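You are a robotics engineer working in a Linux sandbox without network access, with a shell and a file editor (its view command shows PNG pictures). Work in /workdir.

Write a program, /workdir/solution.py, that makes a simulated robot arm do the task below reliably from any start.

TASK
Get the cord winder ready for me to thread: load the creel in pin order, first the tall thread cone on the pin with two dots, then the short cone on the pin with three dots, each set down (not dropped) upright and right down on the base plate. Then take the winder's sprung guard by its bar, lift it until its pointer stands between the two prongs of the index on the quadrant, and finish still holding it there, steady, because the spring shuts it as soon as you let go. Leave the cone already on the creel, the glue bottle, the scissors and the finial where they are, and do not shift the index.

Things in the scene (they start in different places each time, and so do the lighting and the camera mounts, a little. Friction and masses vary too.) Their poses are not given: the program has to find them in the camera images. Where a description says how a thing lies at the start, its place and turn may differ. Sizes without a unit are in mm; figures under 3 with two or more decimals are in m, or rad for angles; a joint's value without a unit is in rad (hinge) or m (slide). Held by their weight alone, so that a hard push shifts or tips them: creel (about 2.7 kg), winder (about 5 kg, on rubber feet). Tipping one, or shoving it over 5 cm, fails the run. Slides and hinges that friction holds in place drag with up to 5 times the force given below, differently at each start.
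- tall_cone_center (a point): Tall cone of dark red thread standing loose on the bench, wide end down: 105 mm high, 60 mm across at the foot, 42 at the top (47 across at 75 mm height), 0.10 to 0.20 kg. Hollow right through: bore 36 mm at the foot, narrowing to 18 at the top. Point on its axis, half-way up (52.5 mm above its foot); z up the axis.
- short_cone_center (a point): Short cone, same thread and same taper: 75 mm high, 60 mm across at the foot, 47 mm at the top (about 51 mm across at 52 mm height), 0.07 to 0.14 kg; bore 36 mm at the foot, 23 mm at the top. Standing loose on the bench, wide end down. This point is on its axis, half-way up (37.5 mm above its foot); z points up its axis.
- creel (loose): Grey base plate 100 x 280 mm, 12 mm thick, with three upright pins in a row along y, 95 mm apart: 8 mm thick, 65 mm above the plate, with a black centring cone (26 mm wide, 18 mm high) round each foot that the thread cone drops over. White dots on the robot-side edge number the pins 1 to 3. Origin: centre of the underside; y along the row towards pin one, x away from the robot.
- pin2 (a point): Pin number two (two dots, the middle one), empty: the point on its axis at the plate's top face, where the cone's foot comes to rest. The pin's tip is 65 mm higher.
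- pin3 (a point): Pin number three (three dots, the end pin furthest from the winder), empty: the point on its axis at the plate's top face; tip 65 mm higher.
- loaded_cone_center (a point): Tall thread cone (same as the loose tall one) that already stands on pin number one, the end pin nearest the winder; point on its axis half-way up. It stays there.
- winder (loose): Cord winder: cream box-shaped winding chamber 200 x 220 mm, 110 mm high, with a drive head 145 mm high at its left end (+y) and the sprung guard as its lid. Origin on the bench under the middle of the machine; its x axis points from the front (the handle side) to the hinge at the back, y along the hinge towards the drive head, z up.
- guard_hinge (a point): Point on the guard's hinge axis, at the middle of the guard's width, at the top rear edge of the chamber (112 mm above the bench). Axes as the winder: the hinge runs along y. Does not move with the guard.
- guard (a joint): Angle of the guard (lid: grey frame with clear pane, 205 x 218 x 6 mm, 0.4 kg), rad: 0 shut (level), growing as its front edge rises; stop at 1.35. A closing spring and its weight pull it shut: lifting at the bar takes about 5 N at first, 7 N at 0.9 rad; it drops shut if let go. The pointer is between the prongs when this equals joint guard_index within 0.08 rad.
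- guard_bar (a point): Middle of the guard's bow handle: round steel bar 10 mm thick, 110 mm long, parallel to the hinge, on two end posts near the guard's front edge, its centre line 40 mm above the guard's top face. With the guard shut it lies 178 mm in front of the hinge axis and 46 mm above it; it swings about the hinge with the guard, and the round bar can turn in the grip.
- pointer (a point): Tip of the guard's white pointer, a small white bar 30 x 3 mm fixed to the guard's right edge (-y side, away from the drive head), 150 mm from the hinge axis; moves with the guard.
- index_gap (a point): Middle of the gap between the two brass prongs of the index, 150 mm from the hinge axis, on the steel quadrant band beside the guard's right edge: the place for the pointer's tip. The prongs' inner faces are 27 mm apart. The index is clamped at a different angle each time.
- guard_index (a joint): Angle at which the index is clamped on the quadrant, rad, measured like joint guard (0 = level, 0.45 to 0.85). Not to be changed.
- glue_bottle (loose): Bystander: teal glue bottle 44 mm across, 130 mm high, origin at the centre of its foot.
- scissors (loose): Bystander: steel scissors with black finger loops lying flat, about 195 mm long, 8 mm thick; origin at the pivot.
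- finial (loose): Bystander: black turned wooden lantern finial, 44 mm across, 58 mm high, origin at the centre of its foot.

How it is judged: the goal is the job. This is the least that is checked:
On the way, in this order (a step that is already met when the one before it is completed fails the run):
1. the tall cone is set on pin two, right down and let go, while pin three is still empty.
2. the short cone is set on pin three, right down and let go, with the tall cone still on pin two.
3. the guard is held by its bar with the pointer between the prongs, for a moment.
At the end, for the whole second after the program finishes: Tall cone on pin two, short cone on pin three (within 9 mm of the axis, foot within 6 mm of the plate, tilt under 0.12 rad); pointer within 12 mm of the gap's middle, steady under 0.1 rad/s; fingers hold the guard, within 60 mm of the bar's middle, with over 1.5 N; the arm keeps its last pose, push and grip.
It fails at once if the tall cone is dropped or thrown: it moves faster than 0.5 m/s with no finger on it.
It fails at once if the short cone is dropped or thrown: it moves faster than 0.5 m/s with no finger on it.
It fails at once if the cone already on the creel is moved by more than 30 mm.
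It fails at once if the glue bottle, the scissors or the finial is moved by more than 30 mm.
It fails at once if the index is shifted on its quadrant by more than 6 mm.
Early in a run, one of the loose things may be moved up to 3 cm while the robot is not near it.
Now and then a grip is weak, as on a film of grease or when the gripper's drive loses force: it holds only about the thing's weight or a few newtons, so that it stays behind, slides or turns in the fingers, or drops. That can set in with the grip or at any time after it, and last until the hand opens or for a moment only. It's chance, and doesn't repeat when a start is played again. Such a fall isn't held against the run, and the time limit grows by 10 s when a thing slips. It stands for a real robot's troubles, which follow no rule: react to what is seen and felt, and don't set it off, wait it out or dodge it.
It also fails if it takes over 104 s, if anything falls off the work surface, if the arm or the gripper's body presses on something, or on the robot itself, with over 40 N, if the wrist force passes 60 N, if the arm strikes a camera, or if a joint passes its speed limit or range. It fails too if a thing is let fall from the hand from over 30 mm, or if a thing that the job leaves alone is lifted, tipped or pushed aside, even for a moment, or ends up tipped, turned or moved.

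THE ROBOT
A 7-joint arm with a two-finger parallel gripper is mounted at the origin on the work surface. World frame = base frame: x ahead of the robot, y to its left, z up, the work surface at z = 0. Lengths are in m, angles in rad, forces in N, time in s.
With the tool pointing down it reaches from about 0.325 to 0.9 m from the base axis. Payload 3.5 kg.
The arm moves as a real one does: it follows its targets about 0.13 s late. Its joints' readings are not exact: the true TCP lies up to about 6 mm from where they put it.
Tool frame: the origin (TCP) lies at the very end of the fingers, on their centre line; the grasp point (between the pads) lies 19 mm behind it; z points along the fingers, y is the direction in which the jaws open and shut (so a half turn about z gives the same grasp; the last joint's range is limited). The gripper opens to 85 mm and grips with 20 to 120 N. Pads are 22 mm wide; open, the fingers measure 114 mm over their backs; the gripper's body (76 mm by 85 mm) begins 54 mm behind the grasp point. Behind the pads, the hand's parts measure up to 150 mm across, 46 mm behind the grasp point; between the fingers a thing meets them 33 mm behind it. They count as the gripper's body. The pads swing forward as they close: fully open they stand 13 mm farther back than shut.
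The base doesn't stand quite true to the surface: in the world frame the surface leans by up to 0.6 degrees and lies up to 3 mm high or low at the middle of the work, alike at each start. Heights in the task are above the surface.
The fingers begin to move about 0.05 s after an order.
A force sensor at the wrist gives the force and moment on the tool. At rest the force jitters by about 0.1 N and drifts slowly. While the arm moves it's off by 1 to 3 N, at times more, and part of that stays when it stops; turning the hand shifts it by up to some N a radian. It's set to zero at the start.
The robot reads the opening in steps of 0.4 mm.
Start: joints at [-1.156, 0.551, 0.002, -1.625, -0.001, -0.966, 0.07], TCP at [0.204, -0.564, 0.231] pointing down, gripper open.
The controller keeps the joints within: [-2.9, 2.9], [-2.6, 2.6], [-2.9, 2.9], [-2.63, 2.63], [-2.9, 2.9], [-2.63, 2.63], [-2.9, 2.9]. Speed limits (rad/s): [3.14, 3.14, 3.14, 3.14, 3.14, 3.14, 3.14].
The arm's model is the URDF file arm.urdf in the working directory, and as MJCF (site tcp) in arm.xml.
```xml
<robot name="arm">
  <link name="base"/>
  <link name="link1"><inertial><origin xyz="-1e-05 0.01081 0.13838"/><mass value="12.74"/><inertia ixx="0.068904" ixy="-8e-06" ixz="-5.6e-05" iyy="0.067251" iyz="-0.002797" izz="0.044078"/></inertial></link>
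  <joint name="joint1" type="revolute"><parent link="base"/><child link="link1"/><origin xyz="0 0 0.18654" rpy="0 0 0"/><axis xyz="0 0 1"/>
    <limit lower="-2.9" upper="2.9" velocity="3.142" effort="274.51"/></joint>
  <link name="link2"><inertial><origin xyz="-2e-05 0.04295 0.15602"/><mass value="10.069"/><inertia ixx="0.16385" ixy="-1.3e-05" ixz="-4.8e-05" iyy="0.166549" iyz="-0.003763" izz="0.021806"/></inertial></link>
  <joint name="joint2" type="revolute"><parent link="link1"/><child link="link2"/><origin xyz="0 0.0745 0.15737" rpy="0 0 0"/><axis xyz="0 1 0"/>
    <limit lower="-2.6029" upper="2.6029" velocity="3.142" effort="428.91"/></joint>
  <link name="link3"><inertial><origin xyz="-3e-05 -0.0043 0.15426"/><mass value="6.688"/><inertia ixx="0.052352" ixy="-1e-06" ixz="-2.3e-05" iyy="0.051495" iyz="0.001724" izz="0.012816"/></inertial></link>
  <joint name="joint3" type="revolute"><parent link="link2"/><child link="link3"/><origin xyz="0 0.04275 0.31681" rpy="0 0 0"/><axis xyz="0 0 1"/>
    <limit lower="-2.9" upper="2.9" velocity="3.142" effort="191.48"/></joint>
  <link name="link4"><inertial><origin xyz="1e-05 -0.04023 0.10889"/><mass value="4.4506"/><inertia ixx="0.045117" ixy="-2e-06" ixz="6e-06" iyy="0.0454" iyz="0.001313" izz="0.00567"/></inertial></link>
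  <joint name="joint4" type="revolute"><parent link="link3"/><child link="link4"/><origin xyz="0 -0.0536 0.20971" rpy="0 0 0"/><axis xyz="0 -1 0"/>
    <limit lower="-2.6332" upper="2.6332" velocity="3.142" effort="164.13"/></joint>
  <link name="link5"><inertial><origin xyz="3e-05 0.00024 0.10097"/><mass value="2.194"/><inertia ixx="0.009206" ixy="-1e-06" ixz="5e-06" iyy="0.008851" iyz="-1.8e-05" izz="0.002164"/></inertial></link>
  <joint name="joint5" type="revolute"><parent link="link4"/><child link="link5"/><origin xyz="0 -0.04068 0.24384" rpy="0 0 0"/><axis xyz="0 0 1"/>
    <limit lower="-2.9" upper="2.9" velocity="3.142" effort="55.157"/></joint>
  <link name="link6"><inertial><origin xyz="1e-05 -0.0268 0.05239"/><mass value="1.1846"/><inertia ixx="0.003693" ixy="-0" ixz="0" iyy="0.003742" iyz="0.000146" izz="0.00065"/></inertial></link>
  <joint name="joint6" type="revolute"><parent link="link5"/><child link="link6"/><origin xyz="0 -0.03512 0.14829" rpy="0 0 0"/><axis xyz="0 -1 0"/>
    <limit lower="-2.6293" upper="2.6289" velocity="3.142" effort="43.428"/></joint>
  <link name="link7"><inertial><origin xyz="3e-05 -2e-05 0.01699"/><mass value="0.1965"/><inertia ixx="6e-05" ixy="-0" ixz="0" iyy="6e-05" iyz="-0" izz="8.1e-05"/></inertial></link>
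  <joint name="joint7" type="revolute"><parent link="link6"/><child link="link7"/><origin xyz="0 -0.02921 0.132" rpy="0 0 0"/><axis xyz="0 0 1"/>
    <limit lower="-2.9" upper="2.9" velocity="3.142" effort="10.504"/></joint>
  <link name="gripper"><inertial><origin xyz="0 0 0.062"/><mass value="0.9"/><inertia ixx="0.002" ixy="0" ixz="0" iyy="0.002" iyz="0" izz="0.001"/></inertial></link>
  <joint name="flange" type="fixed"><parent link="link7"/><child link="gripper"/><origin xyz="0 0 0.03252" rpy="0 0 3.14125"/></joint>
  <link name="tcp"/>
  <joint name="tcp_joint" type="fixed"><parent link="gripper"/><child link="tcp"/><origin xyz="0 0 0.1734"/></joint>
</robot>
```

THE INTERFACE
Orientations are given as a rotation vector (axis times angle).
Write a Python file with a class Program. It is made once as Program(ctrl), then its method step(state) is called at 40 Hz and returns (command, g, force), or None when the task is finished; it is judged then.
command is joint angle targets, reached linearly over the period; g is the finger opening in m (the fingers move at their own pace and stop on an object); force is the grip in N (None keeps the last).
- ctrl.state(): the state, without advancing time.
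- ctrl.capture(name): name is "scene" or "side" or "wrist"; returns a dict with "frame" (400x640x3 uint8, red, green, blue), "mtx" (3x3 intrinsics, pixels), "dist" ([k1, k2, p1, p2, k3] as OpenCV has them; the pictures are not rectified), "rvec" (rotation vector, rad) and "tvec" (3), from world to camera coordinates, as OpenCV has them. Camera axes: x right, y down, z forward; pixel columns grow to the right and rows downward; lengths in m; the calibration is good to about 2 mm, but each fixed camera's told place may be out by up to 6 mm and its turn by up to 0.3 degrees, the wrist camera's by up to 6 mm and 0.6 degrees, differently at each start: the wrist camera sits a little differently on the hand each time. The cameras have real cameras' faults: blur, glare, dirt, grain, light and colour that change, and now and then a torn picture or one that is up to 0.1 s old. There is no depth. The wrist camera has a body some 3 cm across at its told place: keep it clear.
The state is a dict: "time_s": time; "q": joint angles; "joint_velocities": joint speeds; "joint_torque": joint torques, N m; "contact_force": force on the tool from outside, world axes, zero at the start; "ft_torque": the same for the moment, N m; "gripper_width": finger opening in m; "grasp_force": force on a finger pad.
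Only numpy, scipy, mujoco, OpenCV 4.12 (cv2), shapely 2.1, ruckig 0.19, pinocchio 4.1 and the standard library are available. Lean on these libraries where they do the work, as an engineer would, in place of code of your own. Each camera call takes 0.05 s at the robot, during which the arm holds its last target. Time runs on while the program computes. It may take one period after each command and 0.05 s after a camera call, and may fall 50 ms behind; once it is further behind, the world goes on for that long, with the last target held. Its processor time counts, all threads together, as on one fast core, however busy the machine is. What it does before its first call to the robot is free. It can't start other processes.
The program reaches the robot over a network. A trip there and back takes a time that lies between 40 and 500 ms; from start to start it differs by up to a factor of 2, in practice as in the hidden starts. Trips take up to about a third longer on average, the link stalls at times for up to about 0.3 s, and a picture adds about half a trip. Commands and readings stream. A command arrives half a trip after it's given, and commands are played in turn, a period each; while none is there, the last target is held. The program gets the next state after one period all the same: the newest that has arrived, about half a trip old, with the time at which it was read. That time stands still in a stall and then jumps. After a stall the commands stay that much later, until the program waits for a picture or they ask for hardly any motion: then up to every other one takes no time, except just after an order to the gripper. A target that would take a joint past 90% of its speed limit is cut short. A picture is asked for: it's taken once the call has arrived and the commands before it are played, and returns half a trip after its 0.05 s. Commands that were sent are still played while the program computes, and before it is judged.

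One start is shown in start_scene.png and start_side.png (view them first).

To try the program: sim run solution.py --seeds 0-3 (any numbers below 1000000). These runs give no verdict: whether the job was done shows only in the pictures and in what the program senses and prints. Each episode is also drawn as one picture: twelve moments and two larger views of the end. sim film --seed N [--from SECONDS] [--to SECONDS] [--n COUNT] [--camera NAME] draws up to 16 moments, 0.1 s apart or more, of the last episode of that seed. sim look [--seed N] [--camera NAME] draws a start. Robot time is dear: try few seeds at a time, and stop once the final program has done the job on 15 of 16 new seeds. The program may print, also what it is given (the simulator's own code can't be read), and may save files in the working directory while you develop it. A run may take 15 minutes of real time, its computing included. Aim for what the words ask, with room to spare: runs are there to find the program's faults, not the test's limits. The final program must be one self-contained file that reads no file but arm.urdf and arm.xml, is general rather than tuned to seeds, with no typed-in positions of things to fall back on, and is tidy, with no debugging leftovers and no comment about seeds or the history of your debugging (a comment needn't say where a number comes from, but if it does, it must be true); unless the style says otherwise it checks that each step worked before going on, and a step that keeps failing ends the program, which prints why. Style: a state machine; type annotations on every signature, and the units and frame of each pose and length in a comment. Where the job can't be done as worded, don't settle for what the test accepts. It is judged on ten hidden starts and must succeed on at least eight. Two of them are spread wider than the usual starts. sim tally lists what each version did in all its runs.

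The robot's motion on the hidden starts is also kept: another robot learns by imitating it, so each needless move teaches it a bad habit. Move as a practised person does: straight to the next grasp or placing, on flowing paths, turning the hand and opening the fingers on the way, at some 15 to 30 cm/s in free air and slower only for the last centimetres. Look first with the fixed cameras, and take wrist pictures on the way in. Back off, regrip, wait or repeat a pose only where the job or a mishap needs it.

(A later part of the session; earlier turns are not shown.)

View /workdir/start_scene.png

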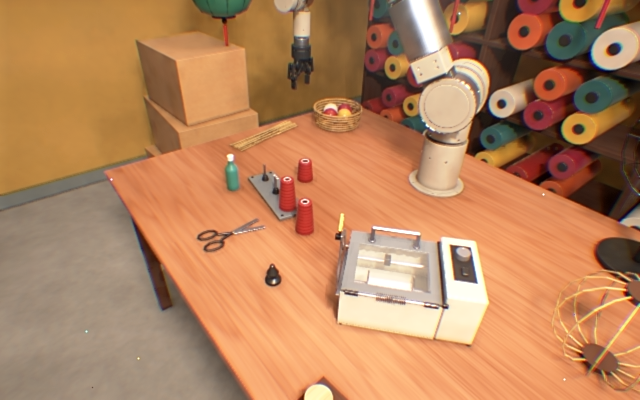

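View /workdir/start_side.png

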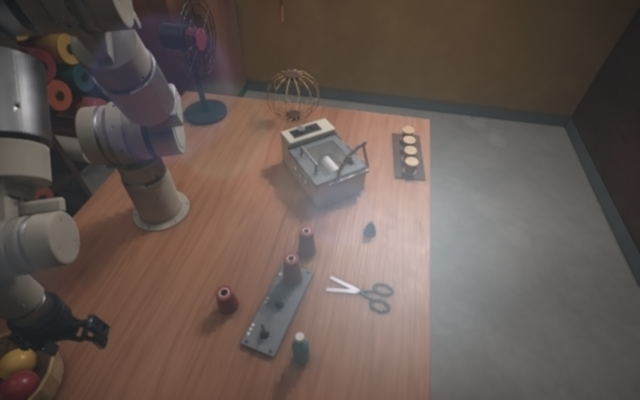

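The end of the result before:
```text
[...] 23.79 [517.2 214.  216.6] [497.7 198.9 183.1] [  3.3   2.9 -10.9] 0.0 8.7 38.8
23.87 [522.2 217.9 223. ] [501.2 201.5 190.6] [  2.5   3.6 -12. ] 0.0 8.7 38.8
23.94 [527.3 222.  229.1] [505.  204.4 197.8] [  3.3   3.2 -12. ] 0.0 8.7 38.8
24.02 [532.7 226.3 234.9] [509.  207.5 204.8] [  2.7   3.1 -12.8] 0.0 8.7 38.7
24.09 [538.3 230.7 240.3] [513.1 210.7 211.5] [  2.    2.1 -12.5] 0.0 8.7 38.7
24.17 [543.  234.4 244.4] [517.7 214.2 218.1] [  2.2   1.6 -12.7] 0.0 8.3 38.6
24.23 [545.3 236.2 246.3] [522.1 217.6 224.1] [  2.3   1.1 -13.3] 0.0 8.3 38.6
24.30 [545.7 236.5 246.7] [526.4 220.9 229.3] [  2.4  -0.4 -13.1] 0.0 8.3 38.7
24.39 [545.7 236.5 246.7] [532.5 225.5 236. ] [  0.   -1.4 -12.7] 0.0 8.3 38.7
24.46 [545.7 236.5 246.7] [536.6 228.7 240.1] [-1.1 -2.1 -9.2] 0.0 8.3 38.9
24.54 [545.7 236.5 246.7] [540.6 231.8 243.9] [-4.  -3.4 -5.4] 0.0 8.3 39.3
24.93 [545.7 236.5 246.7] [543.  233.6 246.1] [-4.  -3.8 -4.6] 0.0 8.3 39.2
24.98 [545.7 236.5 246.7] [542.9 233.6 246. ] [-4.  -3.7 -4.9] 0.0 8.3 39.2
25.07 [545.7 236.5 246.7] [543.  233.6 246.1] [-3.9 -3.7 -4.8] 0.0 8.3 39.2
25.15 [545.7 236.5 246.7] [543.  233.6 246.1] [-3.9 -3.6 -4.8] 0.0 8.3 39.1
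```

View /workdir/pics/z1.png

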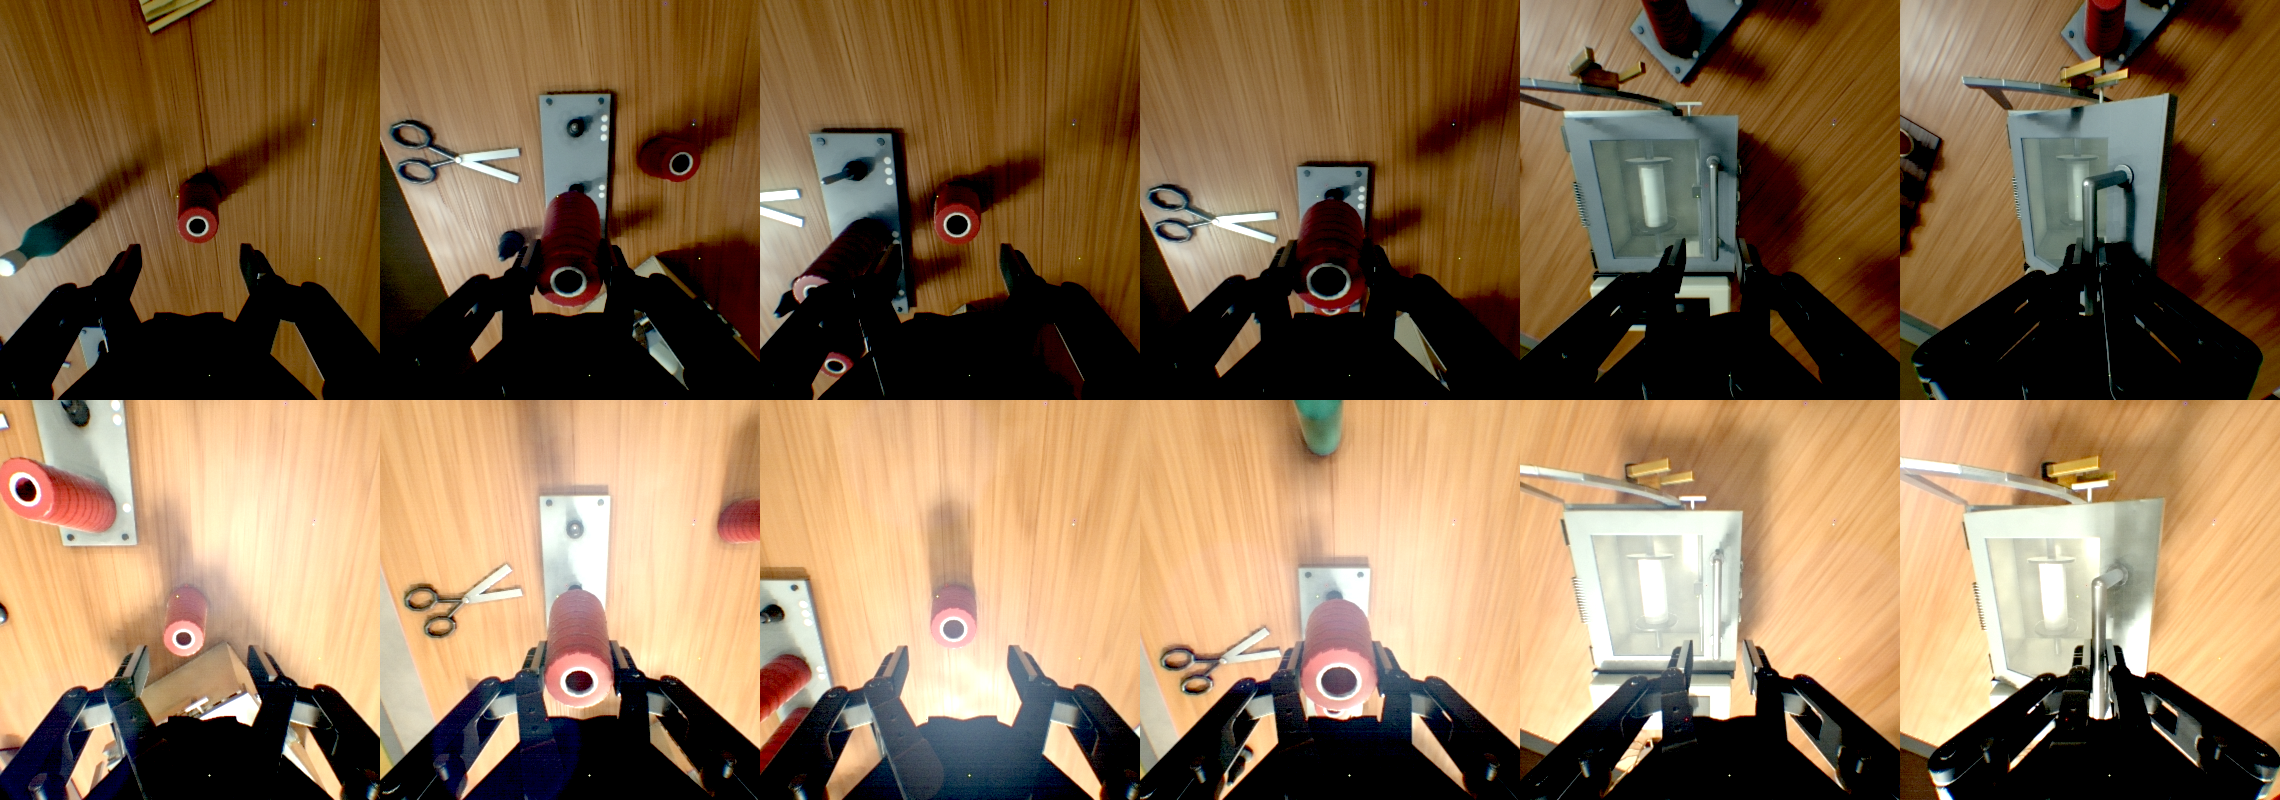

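```bash
cd /workdir; cat > dev/dims2.py <<'E'
import sys;sys.path.insert(0,'dev')
from show import *
from t1 import draw
log,P=pickle.load(open('data/survey.pkl','rb'))
def prong(x0,x1,y0,y1,t,zi=13.5):
    def m(eye):
        hs=((zi,zi+t),(-zi-t,-zi))
        e=np.concatenate([rectangle(x0,x1,y0,y1,z,step=2) for p in hs for z in p]+[polyline((x0,y,p[0]),(x0,y,p[1]),step=2) for p in hs for y in (y0,y1)])
        return e[unhidden(e,eye,[((x0+.1,y0+.1,a+.1),(x1-.1,y1-.1,b-.1)) for a,b in hs])]
    return m
V=[];W=[]
for i in (5,6,7,8,9,11,12,13):
    v=View(P[i][0]);w,s=refound(v,winder_edges,Pose.level((.546,.238,0),.67),FINE);V.append(v);W.append(w);print(i,w.p,w.r[2],s,ANGLES[angle_scores(v,index_edges,w,ANGLES).argmax()])
from scipy.optimize import differential_evolution
def f(x):
    m=prong(*x[1:]);t=0
    for v,w in zip(V,W):
        p=w@swung(x[0]);t+=v.support(placed(v.edges_seen(m,p),p),grid([0],span(.001,.0005),[0])@w.r.T,.6).max()
    return -t
r=differential_evolution(f,[(.72,.8),(-172,-160),(-136,-120),(-138,-131),(-130,-125),(2,5),(12,15)],maxiter=25,popsize=8,seed=0,polish=False);print(r.x,r.fun,f([.755,-165,-128,-134.5,-128,3.5,13.5]))
m=prong(*r.x[1:]);ims=[draw(v,[(m,w@swung(r.x[0]))],(w@swung(.75)).to_parent([-.145,-.13,0]),100,70,5) for v,w in zip(V,W)]
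for s in load(0)[1][-4:-2]:
    v=View(s[1]);w,_=refound(v,winder_edges,Pose.level((.491,.262,0),.58),FINE) if len(ims)==8 else (w,0)
    A=np.arange(.35,.6,.005);sc=angle_scores(v,m,w,A);a=A[sc.argmax()];print(a,sc.max(),w.p,w.r[2])
    ims.append(draw(v,[(m,w@swung(a)),(winder_edges,w)],(w@swung(.45)).to_parent([-.145,-.12,0]),100,70,5))
ims+=[ims[0]*0]*2
cv2.imwrite('pics/z1.png',np.vstack([np.hstack(ims[i:i+4]) for i in (0,4,8)])[...,::-1])
E
export OMP_NUM_THREADS=1 OPENBLAS_NUM_THREADS=1; python dev/dims2.py
```

View /workdir/pics/z1.png

```text
5 [0.545 0.239 0.004] [-0.001  0.008  1.   ] 0.6893939393939394 0.5840000000000002
6 [0.545 0.24  0.002] [-0.004  0.013  1.   ] 0.6743515850144092 0.7460000000000003
7 [0.546 0.24  0.001] [-0.002  0.006  1.   ] 0.6138328530259366 0.7580000000000003
8 [0.546 0.24  0.002] [0.001 0.009 1.   ] 0.7275362318840579 0.7520000000000003
9 [0.549 0.237 0.001] [ 0.008 -0.004  1.   ] 0.6202898550724638 0.7640000000000003
11 [0.546 0.239 0.003] [0.002 0.01  1.   ] 0.8184438040345822 0.7460000000000003
12 [0.545 0.236 0.004] [-0.004 -0.004  1.   ] 0.5050505050505051 0.7520000000000003
13 [0.547 0.236 0.005] [-0.002  0.006  1.   ] 0.7146464646464646 0.7460000000000003
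[   0.764 -165.198 -133.978 -131.737 -126.732    2.011   14.471] -2.2732274532318115 -1.2324463
0.45000000000000007 0.2466036 [0.49  0.262 0.004] [-0.001 -0.004  1.   ]
0.45500000000000007 0.23499772 [0.49  0.262 0.004] [-0.001 -0.004  1.   ]
```

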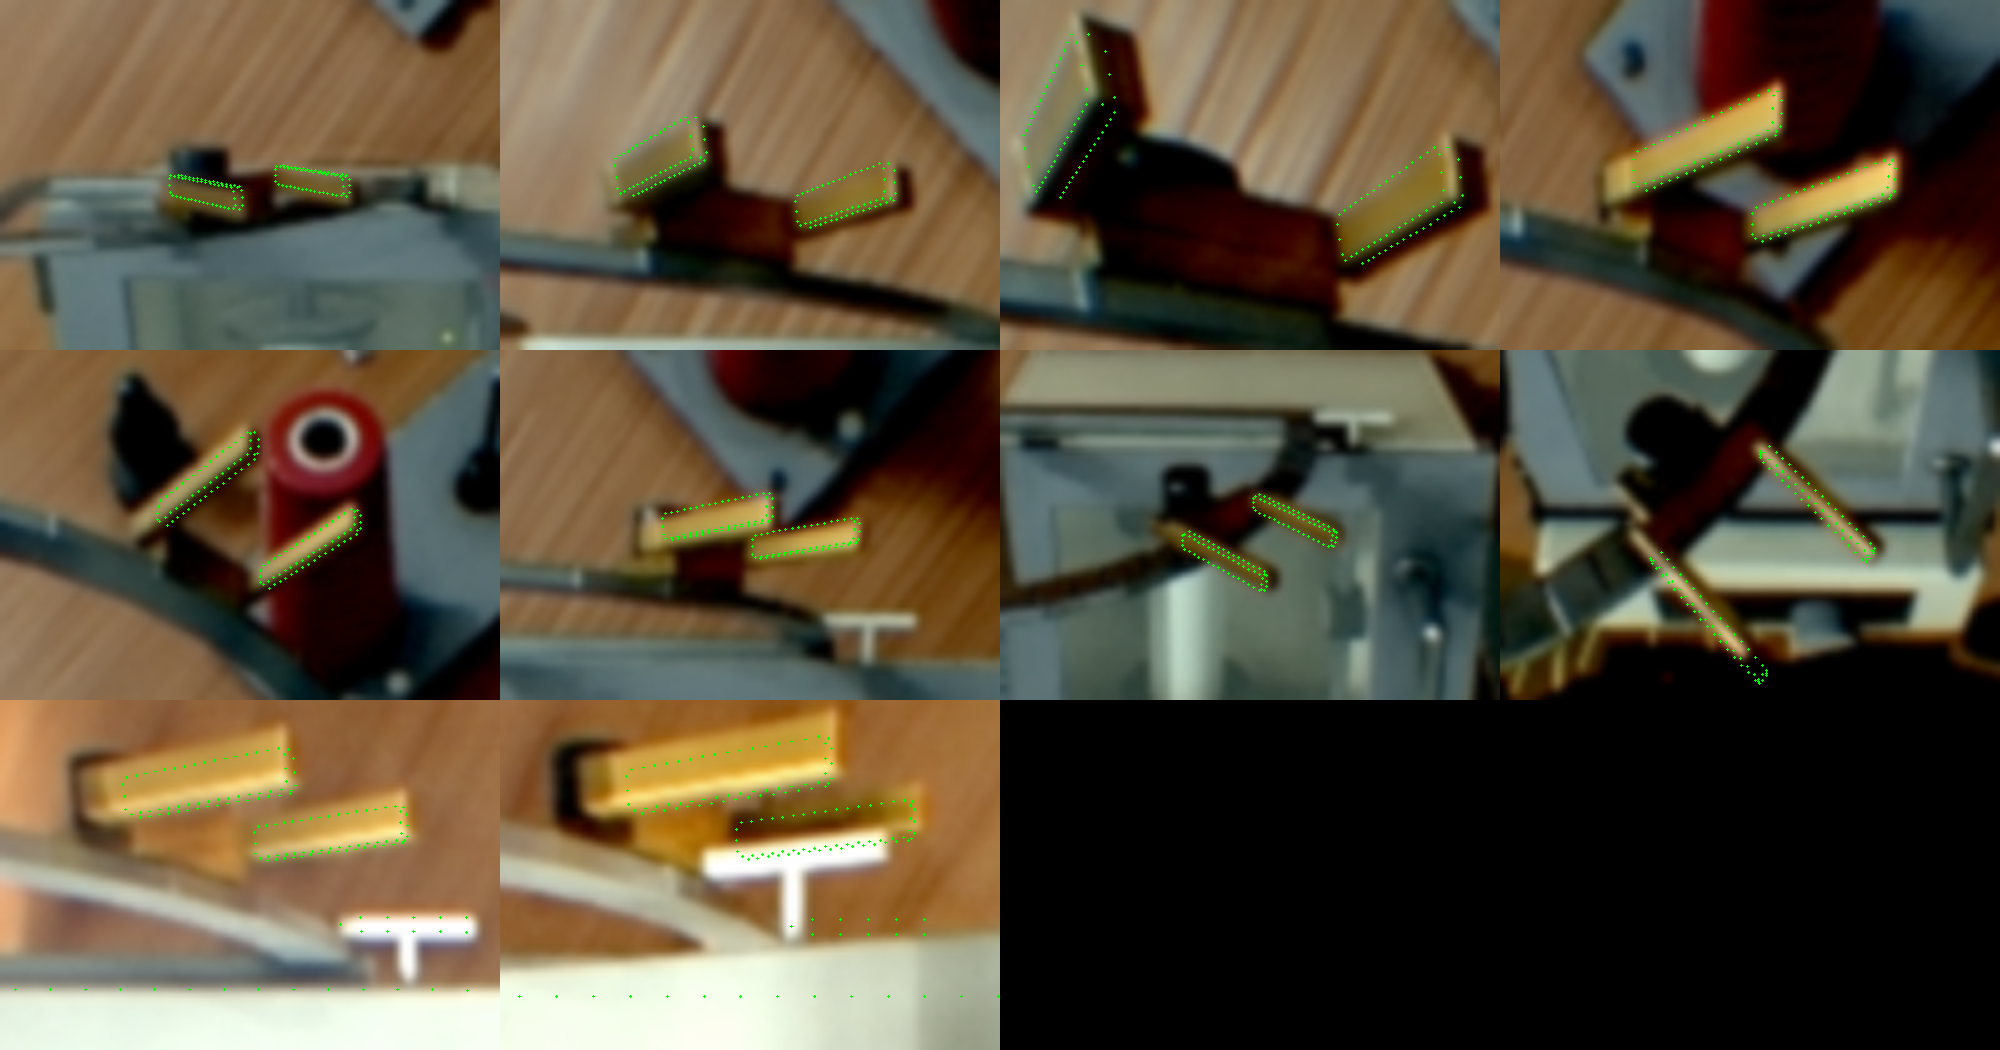

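```bash
cd /workdir; cat > dev/tri3.py <<'E'
import sys;sys.path.insert(0,'dev')
from show import *
from scipy.optimize import least_squares
np.set_printoptions(precision=1)
log,P=pickle.load(open('data/survey.pkl','rb'))
src=open('dev/tri2.py').read();exec(src[src.index('O={'):src.index('def proj')])
T.update(lAlow={7:(506,236),6:(500,1497),9:(688,890),13:(1548,1116)},lBlow={7:(516,302),6:(503,1537)},uBlow={7:(172,218),6:(318,1510)},
 blkF={7:(362,312),6:(385,1532),8:(1556,218),9:(582,958)},blkFi={7:(364,408),6:(385,1595),8:(1556,282)})
V={};W={}
for i in O:
    V[i]=View(P[i][0]);W[i]=refound(V[i],winder_edges,Pose.level((.546,.238,0),.67),FINE)[0]
for n,ob in T.items():
    def res(x): return np.concatenate([V[i].project((W[i]@swung(.755)).to_parent(x*MM))-[O[i][2]+(X-O[i][0]+.5)/5-.5,O[i][3]+(Y-O[i][1]+.5)/5-.5] for i,(X,Y) in ob.items()])
    s=least_squares(res,[-150,-130,0],loss='soft_l1');print(n,s.x,(swung(.755).to_parent(s.x*MM))/MM,s.fun)
E
python dev/tri3.py
```

```text
uA [-162.9 -133.7   16.5] [  -7.3 -133.7  235.6] [ 0.7  0.6 -1.9 -0.4  0.2  0.5 -2.4 -2.9  2.1  0.8]
uB [-166.3 -126.2   17.7] [  -9.  -126.2  238.9] [ 0.3  0.4 -0.2  0.8  1.  -0.7 -1.5 -2.2]
uC [-126.4 -132.6   17.1] [  19.7 -132.6  211. ] [-0.   2.   1.  -0.4  1.6 -0.3 -1.5 -0.9 -0.6 -0.3]
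uD [-126.  -126.4   17.3] [  20.1 -126.4  210.9] [ 0.4  1.2  0.2 -0.3  0.1 -0.3 -1.4 -1.1]
uAlow [-162.8 -133.6   13.1] [  -9.6 -133.6  233.1] [-0.2  0.4 -1.6 -2.9  1.   1.7  2.6 -0.1]
lA [-166.5 -132.1  -13.5] [ -30.5 -132.1  216.3] [-0.5  0.6  0.5  0.2  1.4  0.1 -1.1 -1.3  0.5 -0.5]
lB [-166.6 -126.7  -13.9] [ -30.8 -126.7  216. ] [ 0.1  0.4 -0.2  0.4  1.3 -0.2 -0.7 -1.7]
lD [-134.  -125.5  -12.9] [  -6.4 -125.5  194.5] [-0.1 -0.7 -0.   1.2  0.9  0.3 -0.4 -0. ]
p0 [ -98.6 -122.3  -91.6] [ -34.6 -122.3  112.9] [-0.   0.2 -0.8  0.1  0.1 -0.3  0.2 -0.3  0.4  0. ]
p1 [-121.4 -122.2 -111.3] [ -64.7 -122.2  114.1] [-0.5  0.3  0.1  0.2  0.1 -0.4 -0.1 -0.2  0.9 -0.2]
gFR [-154.7 -108.3 -136.4] [-106.2 -108.3  118.7] [-0.1  0.3 -0.4 -0.1  0.5  0. ]
wB [-25.6 -82.6 -15.1] [ 71.  -82.6 118.6] [ 0.3  0.3  0.4 -0.8 -0.2  0.4 -0.6 -0.2]
wF [-121.2  -83.  -105.9] [-60.8 -83.  117.9] [-0.1  0.3 -0.4 -0.4  0.4 -0.   0.1 -0. ]
band [ -98.4 -122.5   76.7] [  80.9 -122.5  235.3] [  0.1  -0.4   2.7   2.5 -40.2   0.7]
bandi [-104.1 -116.1   79.8] [  78.9 -116.1  241.5] [-0.4  0.2  0.6 -0.2]
barR [-161.4  -55.7  -86. ] [-76.5 -55.7 159.9] [-0.2 -0.2  1.  -0.4 -1.9  1.1  0.6 -0.5]
gBR [  -6.1 -107.8    1.8] [  96.8 -107.8  117.5] [ 0.4 -0.1  1.   0.   0.2 -0.4 -0.5  0.5 -1.9  0. ]
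lAlow [-167.  -132.3  -16.8] [ -33.1 -132.3  214.2] [-0.5  0.7 -0.5 -1.2  2.5  0.1  0.6 -0.3]
lBlow [-170.8 -125.2  -15.2] [ -34.9 -125.2  218. ] [-0.3  0.4  0.5 -0.6]
uBlow [-171.6 -123.9   15.6] [ -14.2 -123.9  240.9] [-0.3  0.6  0.5 -1.4]
blkF [-130.5 -132.2  -14.8] [  -5.2 -132.2  190.7] [ 0.3  0.9 -0.4 -0.9 -0.5 -0.   0.6 -0.7]
blkFi [-134.2 -120.3  -11.8] [  -5.8 -120.3  195.3] [ 0.1  0.5 -0.2 -0.4  0.1 -0.3]
```

```bash
cd /workdir; python - <<'E'
s=open('dev/p1.py').read()
a=s.index('def index_edges');b=s.index('def guard_edges')
s=s[:a]+'''def index_edges(eye: Array) -> Array:
    """The two prongs and their slider, in the frame swung(index angle).

    The short edges are sampled closely, as they tell most about the angle from above.
    """
    tip, y0, y1 = -166.5, -133, -126
    parts = [polyline((-133, y0, 13), (-133, y0, -13), step=3),
             polyline((-133, y0, -14), (-133, -120, -14), step=1.5)]
    cores = []
    for root, low, high in ((-126, 13.5, 17), (-133, -17, -13.5)):
        parts += [polyline((tip, y, high), (root, y, high), step=3) for y in (y0, y1)]
        parts += [polyline((x, y0, z), (x, y1, z), step=1)
                  for x, z in ((tip, high), (tip, low), (root, high))]
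        cores.append(((tip + 0.1, y0 + 0.1, low + 0.1), (root - 0.1, y1 - 0.1, high - 0.1)))
    edges = np.concatenate(parts)
    return edges[unhidden(edges, eye, cores)]


'''+s[b:]
s=s.replace("rectangle(-107, 98, -109, 109, 118),  ","rectangle(-106.5, 97.5, -108.5, 108.5, 118),").replace("rectangle(-61, 72, -84, 83, 118)])    ","rectangle(-61, 71.5, -83, 83, 118)])     ").replace("-124.5, -121.5, 113.5","-124, -121, 113.5")
open('dev/p1.py','w').write(s)
E
cat dev/p1.py dev/p2.py > solution.py
cat > dev/t5.py <<'E'
import sys;sys.path.insert(0,'dev')
from show import *
from t1 import draw
log,P=pickle.load(open('data/survey.pkl','rb'))
def rep(v,w):
    sc=angle_scores(v,index_edges,w,ANGLES);a=ANGLES[sc.argmax()];return f"{a:.3f} {sc.max():.2f} second {sc[np.abs(ANGLES-a)>.06].max():.2f}",a
for i in (5,6,7,8,9,11,12,13):
    v=View(P[i][0]);w,s=refound(v,winder_edges,Pose.level((.546,.238,0),.67),FINE);print(i,rep(v,w)[0])
ims=[]
for n in (1,0):
    log,sh=load(n);mount=arm.tool(log[0][0]['q']).inverse()@told_camera(sh[0][1])
    for s in sh[-4:-2]:
        tool=told_camera(s[1])@mount.inverse();v=View(s[1],tool@Pose(mount.p+s[4],mount.r));w=Pose(*sh[-1][3]['winder'])
        r,a=rep(v,w);print(n,r);ims.append(draw(v,[(index_edges,w@swung(a))],(w@swung(a)).to_parent([-.145,-.12,0]),100,70,5))
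cv2.imwrite('pics/z1.png',np.hstack(ims)[...,::-1])
E
python dev/t5.py
```

View /workdir/pics/z1.png

```text
5 0.752 0.29 second 0.15
6 0.752 0.30 second 0.09
7 0.752 0.18 second 0.08
8 0.770 0.39 second 0.11
9 0.764 0.34 second 0.12
11 0.758 0.37 second 0.13
12 0.752 0.32 second 0.11
13 0.746 0.20 second 0.08
1 0.758 0.20 second 0.09
1 0.758 0.36 second 0.14
0 0.452 0.34 second 0.12
0 0.446 0.28 second 0.13
```

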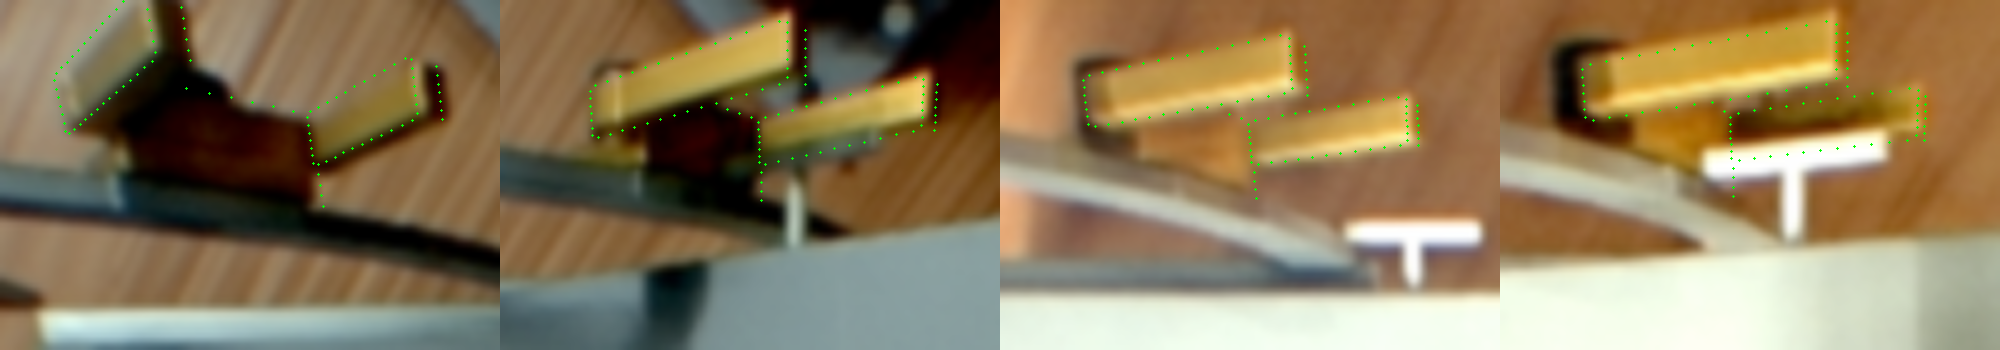

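```bash
cd /workdir; cat > dev/t6.py <<'E'
import sys;sys.path.insert(0,'dev')
from show import *
from t1 import draw,D
for i,d in enumerate(D):
    o=[]
    for n in ('scene','side','wrist'):
        a,b=[cv2.GaussianBlur(d[n+k]['frame'].astype(np.float32).mean(2),(0,0),1.5) for k in '01']
        o.append(np.abs(a-b*a.mean()/b.mean()).reshape(10,-1).mean(1).max().round(1))
    v=[View(d['wrist'+k]) for k in '01'];tool=arm.tool(d['state']['q'])
    f=[x.fit(pad_edges,x.search(pad_edges,tool,.009,.001,blur=1.),(.004,.004,.002,0,0,0),(3,2,2)) for x in v]
    print(i,np.array(o),[(tool.to_local(p.p)*1e3).round(1) for p,_ in f],[round(s,2) for _,s in f])
ims=[]
for n in (1,0):
    log,sh=load(n);mount=arm.tool(log[0][0]['q']).inverse()@told_camera(sh[0][1])
    for s in sh:
        if s[5] is None or s[0]!='wrist': continue
        tool=told_camera(s[1])@mount.inverse();v=View(s[1],tool@Pose(mount.p+s[4],mount.r));C=TALL if s[6]==2 else SHORT
        v.hand=tool,hand_boxes(s[2]['gripper_width'])[:5]
        p0=tool@Pose(*s[5])
        for dbt in ((.005,.005,.002,0,0,0),(.005,.005,.004,.05,.05,0)):
            p,sh_=v.fit(C.edges,v.search(C.edges,p0,.01,.001,blur=1.),dbt,(6,4,3,2));print(n,C.name,(p.p-p0.p)*1e3,p.r[:,2],sh_)
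        ims.append(draw(v,[(C.edges,p)],p.to_parent([0,0,.05]),110,150,4))
cv2.imwrite('pics/z1.png',np.hstack(ims)[...,::-1])
E
python dev/t6.py
```

View /workdir/pics/z1.png

```text
0 [15.9  1.2  1. ] [array([-1.8,  2. , -3.8]), array([-1.8,  2. , -3.7])] [0.68, 0.68]
1 [4.9 1.4 0.4] [array([-1.6, -3.9, -3.1]), array([-1.6, -3.9, -3.1])] [0.73, 0.73]
2 [3.  1.  0.3] [array([-3.4,  0.7, -2.2]), array([-3.5,  0.7, -2.3])] [0.72, 0.73]
3 [5.4 2.3 0.3] [array([ 0.3, -0.1,  1.4]), array([ 0.2, -0.1,  1.4])] [0.69, 0.68]
4 [4.6 1.5 0.2] [array([-0.9, -0.1, -5. ]), array([-1. , -0.1, -5. ])] [0.93, 0.83]
5 [3.6 2.3 0.3] [array([ 4.5,  1.4, -0.4]), array([ 4.5,  1.4, -0.4])] [0.71, 0.71]
6 [7.4 0.3 0.6] [array([-0.5, -2.2, -3.3]), array([-0.5, -2.2, -3.3])] [0.71, 0.71]
7 [ 1.9  7.  10.4] [array([-4.8,  4.6,  0.7]), array([-4.9,  4.6,  0.8])] [0.47, 0.5]
8 [1.8 5.6 1. ] [array([ 0.8, -1.6, -3.8]), array([ 0.8, -1.6, -3.8])] [0.73, 0.73]
9 [0.5 4.1 3.3] [array([ 0.7,  2.4, -4.1]), array([ 0.9,  2.4, -3.8])] [0.76, 0.76]
10 [3.2 7.4 0.2] [array([-2.8, -3.7, -0.2]), array([-2.7, -3.7, -0.2])] [0.73, 0.73]
11 [ 0.4 27.3  3.2] [array([-3.8,  1.6, -0.9]), array([-3.8,  1.6, -0.8])] [0.78, 0.78]
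1 tall cone [-0.711  1.524 -0.403] [0.001 0.    1.   ] 0.6666666666666666
1 tall cone [-1.01   1.768 -0.844] [ 0.018 -0.002  1.   ] 0.7555555555555555
1 short cone [-0.045  1.049 -0.453] [0.001 0.    1.   ] 0.7380952380952381
1 short cone [-0.344  1.116 -0.898] [0.019 0.003 1.   ] 0.7906976744186046
0 tall cone [-0.132 -1.648  2.691] [-0.002  0.     1.   ] 0.8409090909090909
0 tall cone [-0.4   -1.841  3.151] [0.005 0.001 1.   ] 0.8809523809523809
0 short cone [-0.155 -0.147  0.773] [ 0.005 -0.001  1.   ] 0.9
0 short cone [-0.328 -0.342  2.637] [ 0.012 -0.014  1.   ] 0.8974358974358975
```

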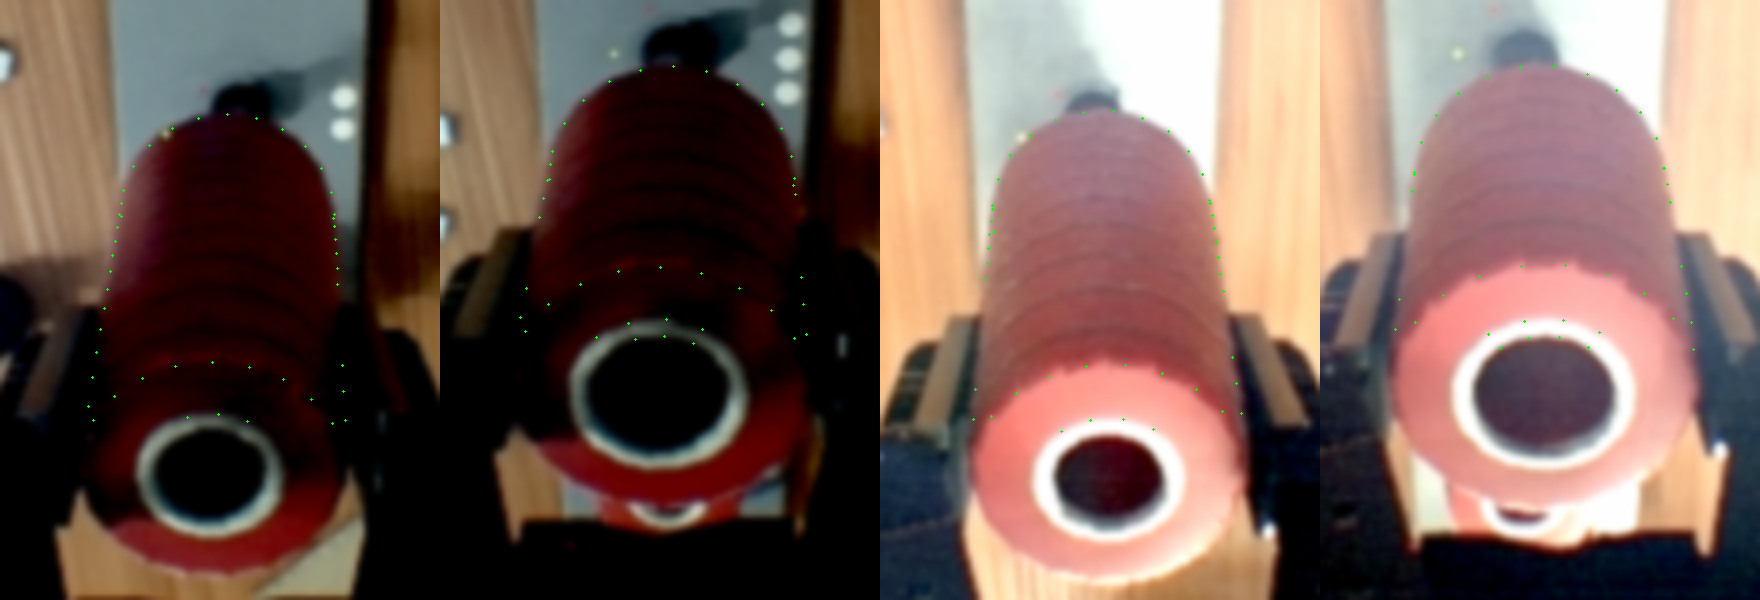

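```bash
cd /workdir; python - <<'E'
import sys;sys.path.insert(0,'dev')
from t1 import *
cv2.imwrite('pics/z1.png',np.vstack([np.hstack([D[i][n+k]['frame'] for k in '01']) for i,n in ((11,'side'),(0,'scene'),(7,'wrist'))])[...,::-1])
E
```

View /workdir/pics/z1.png

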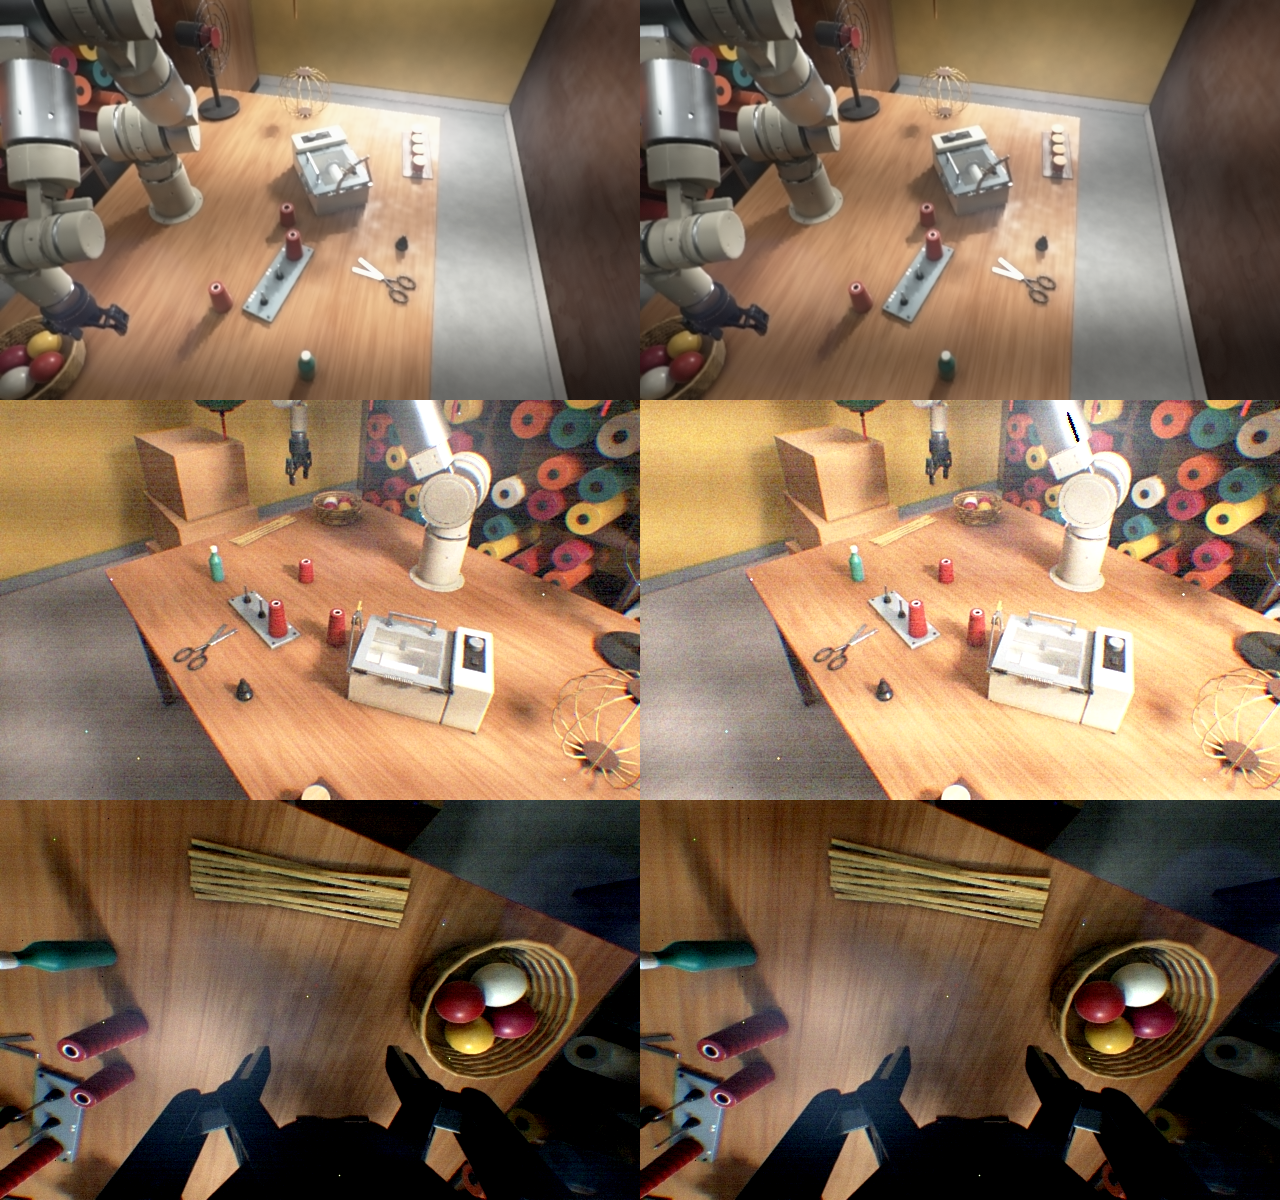

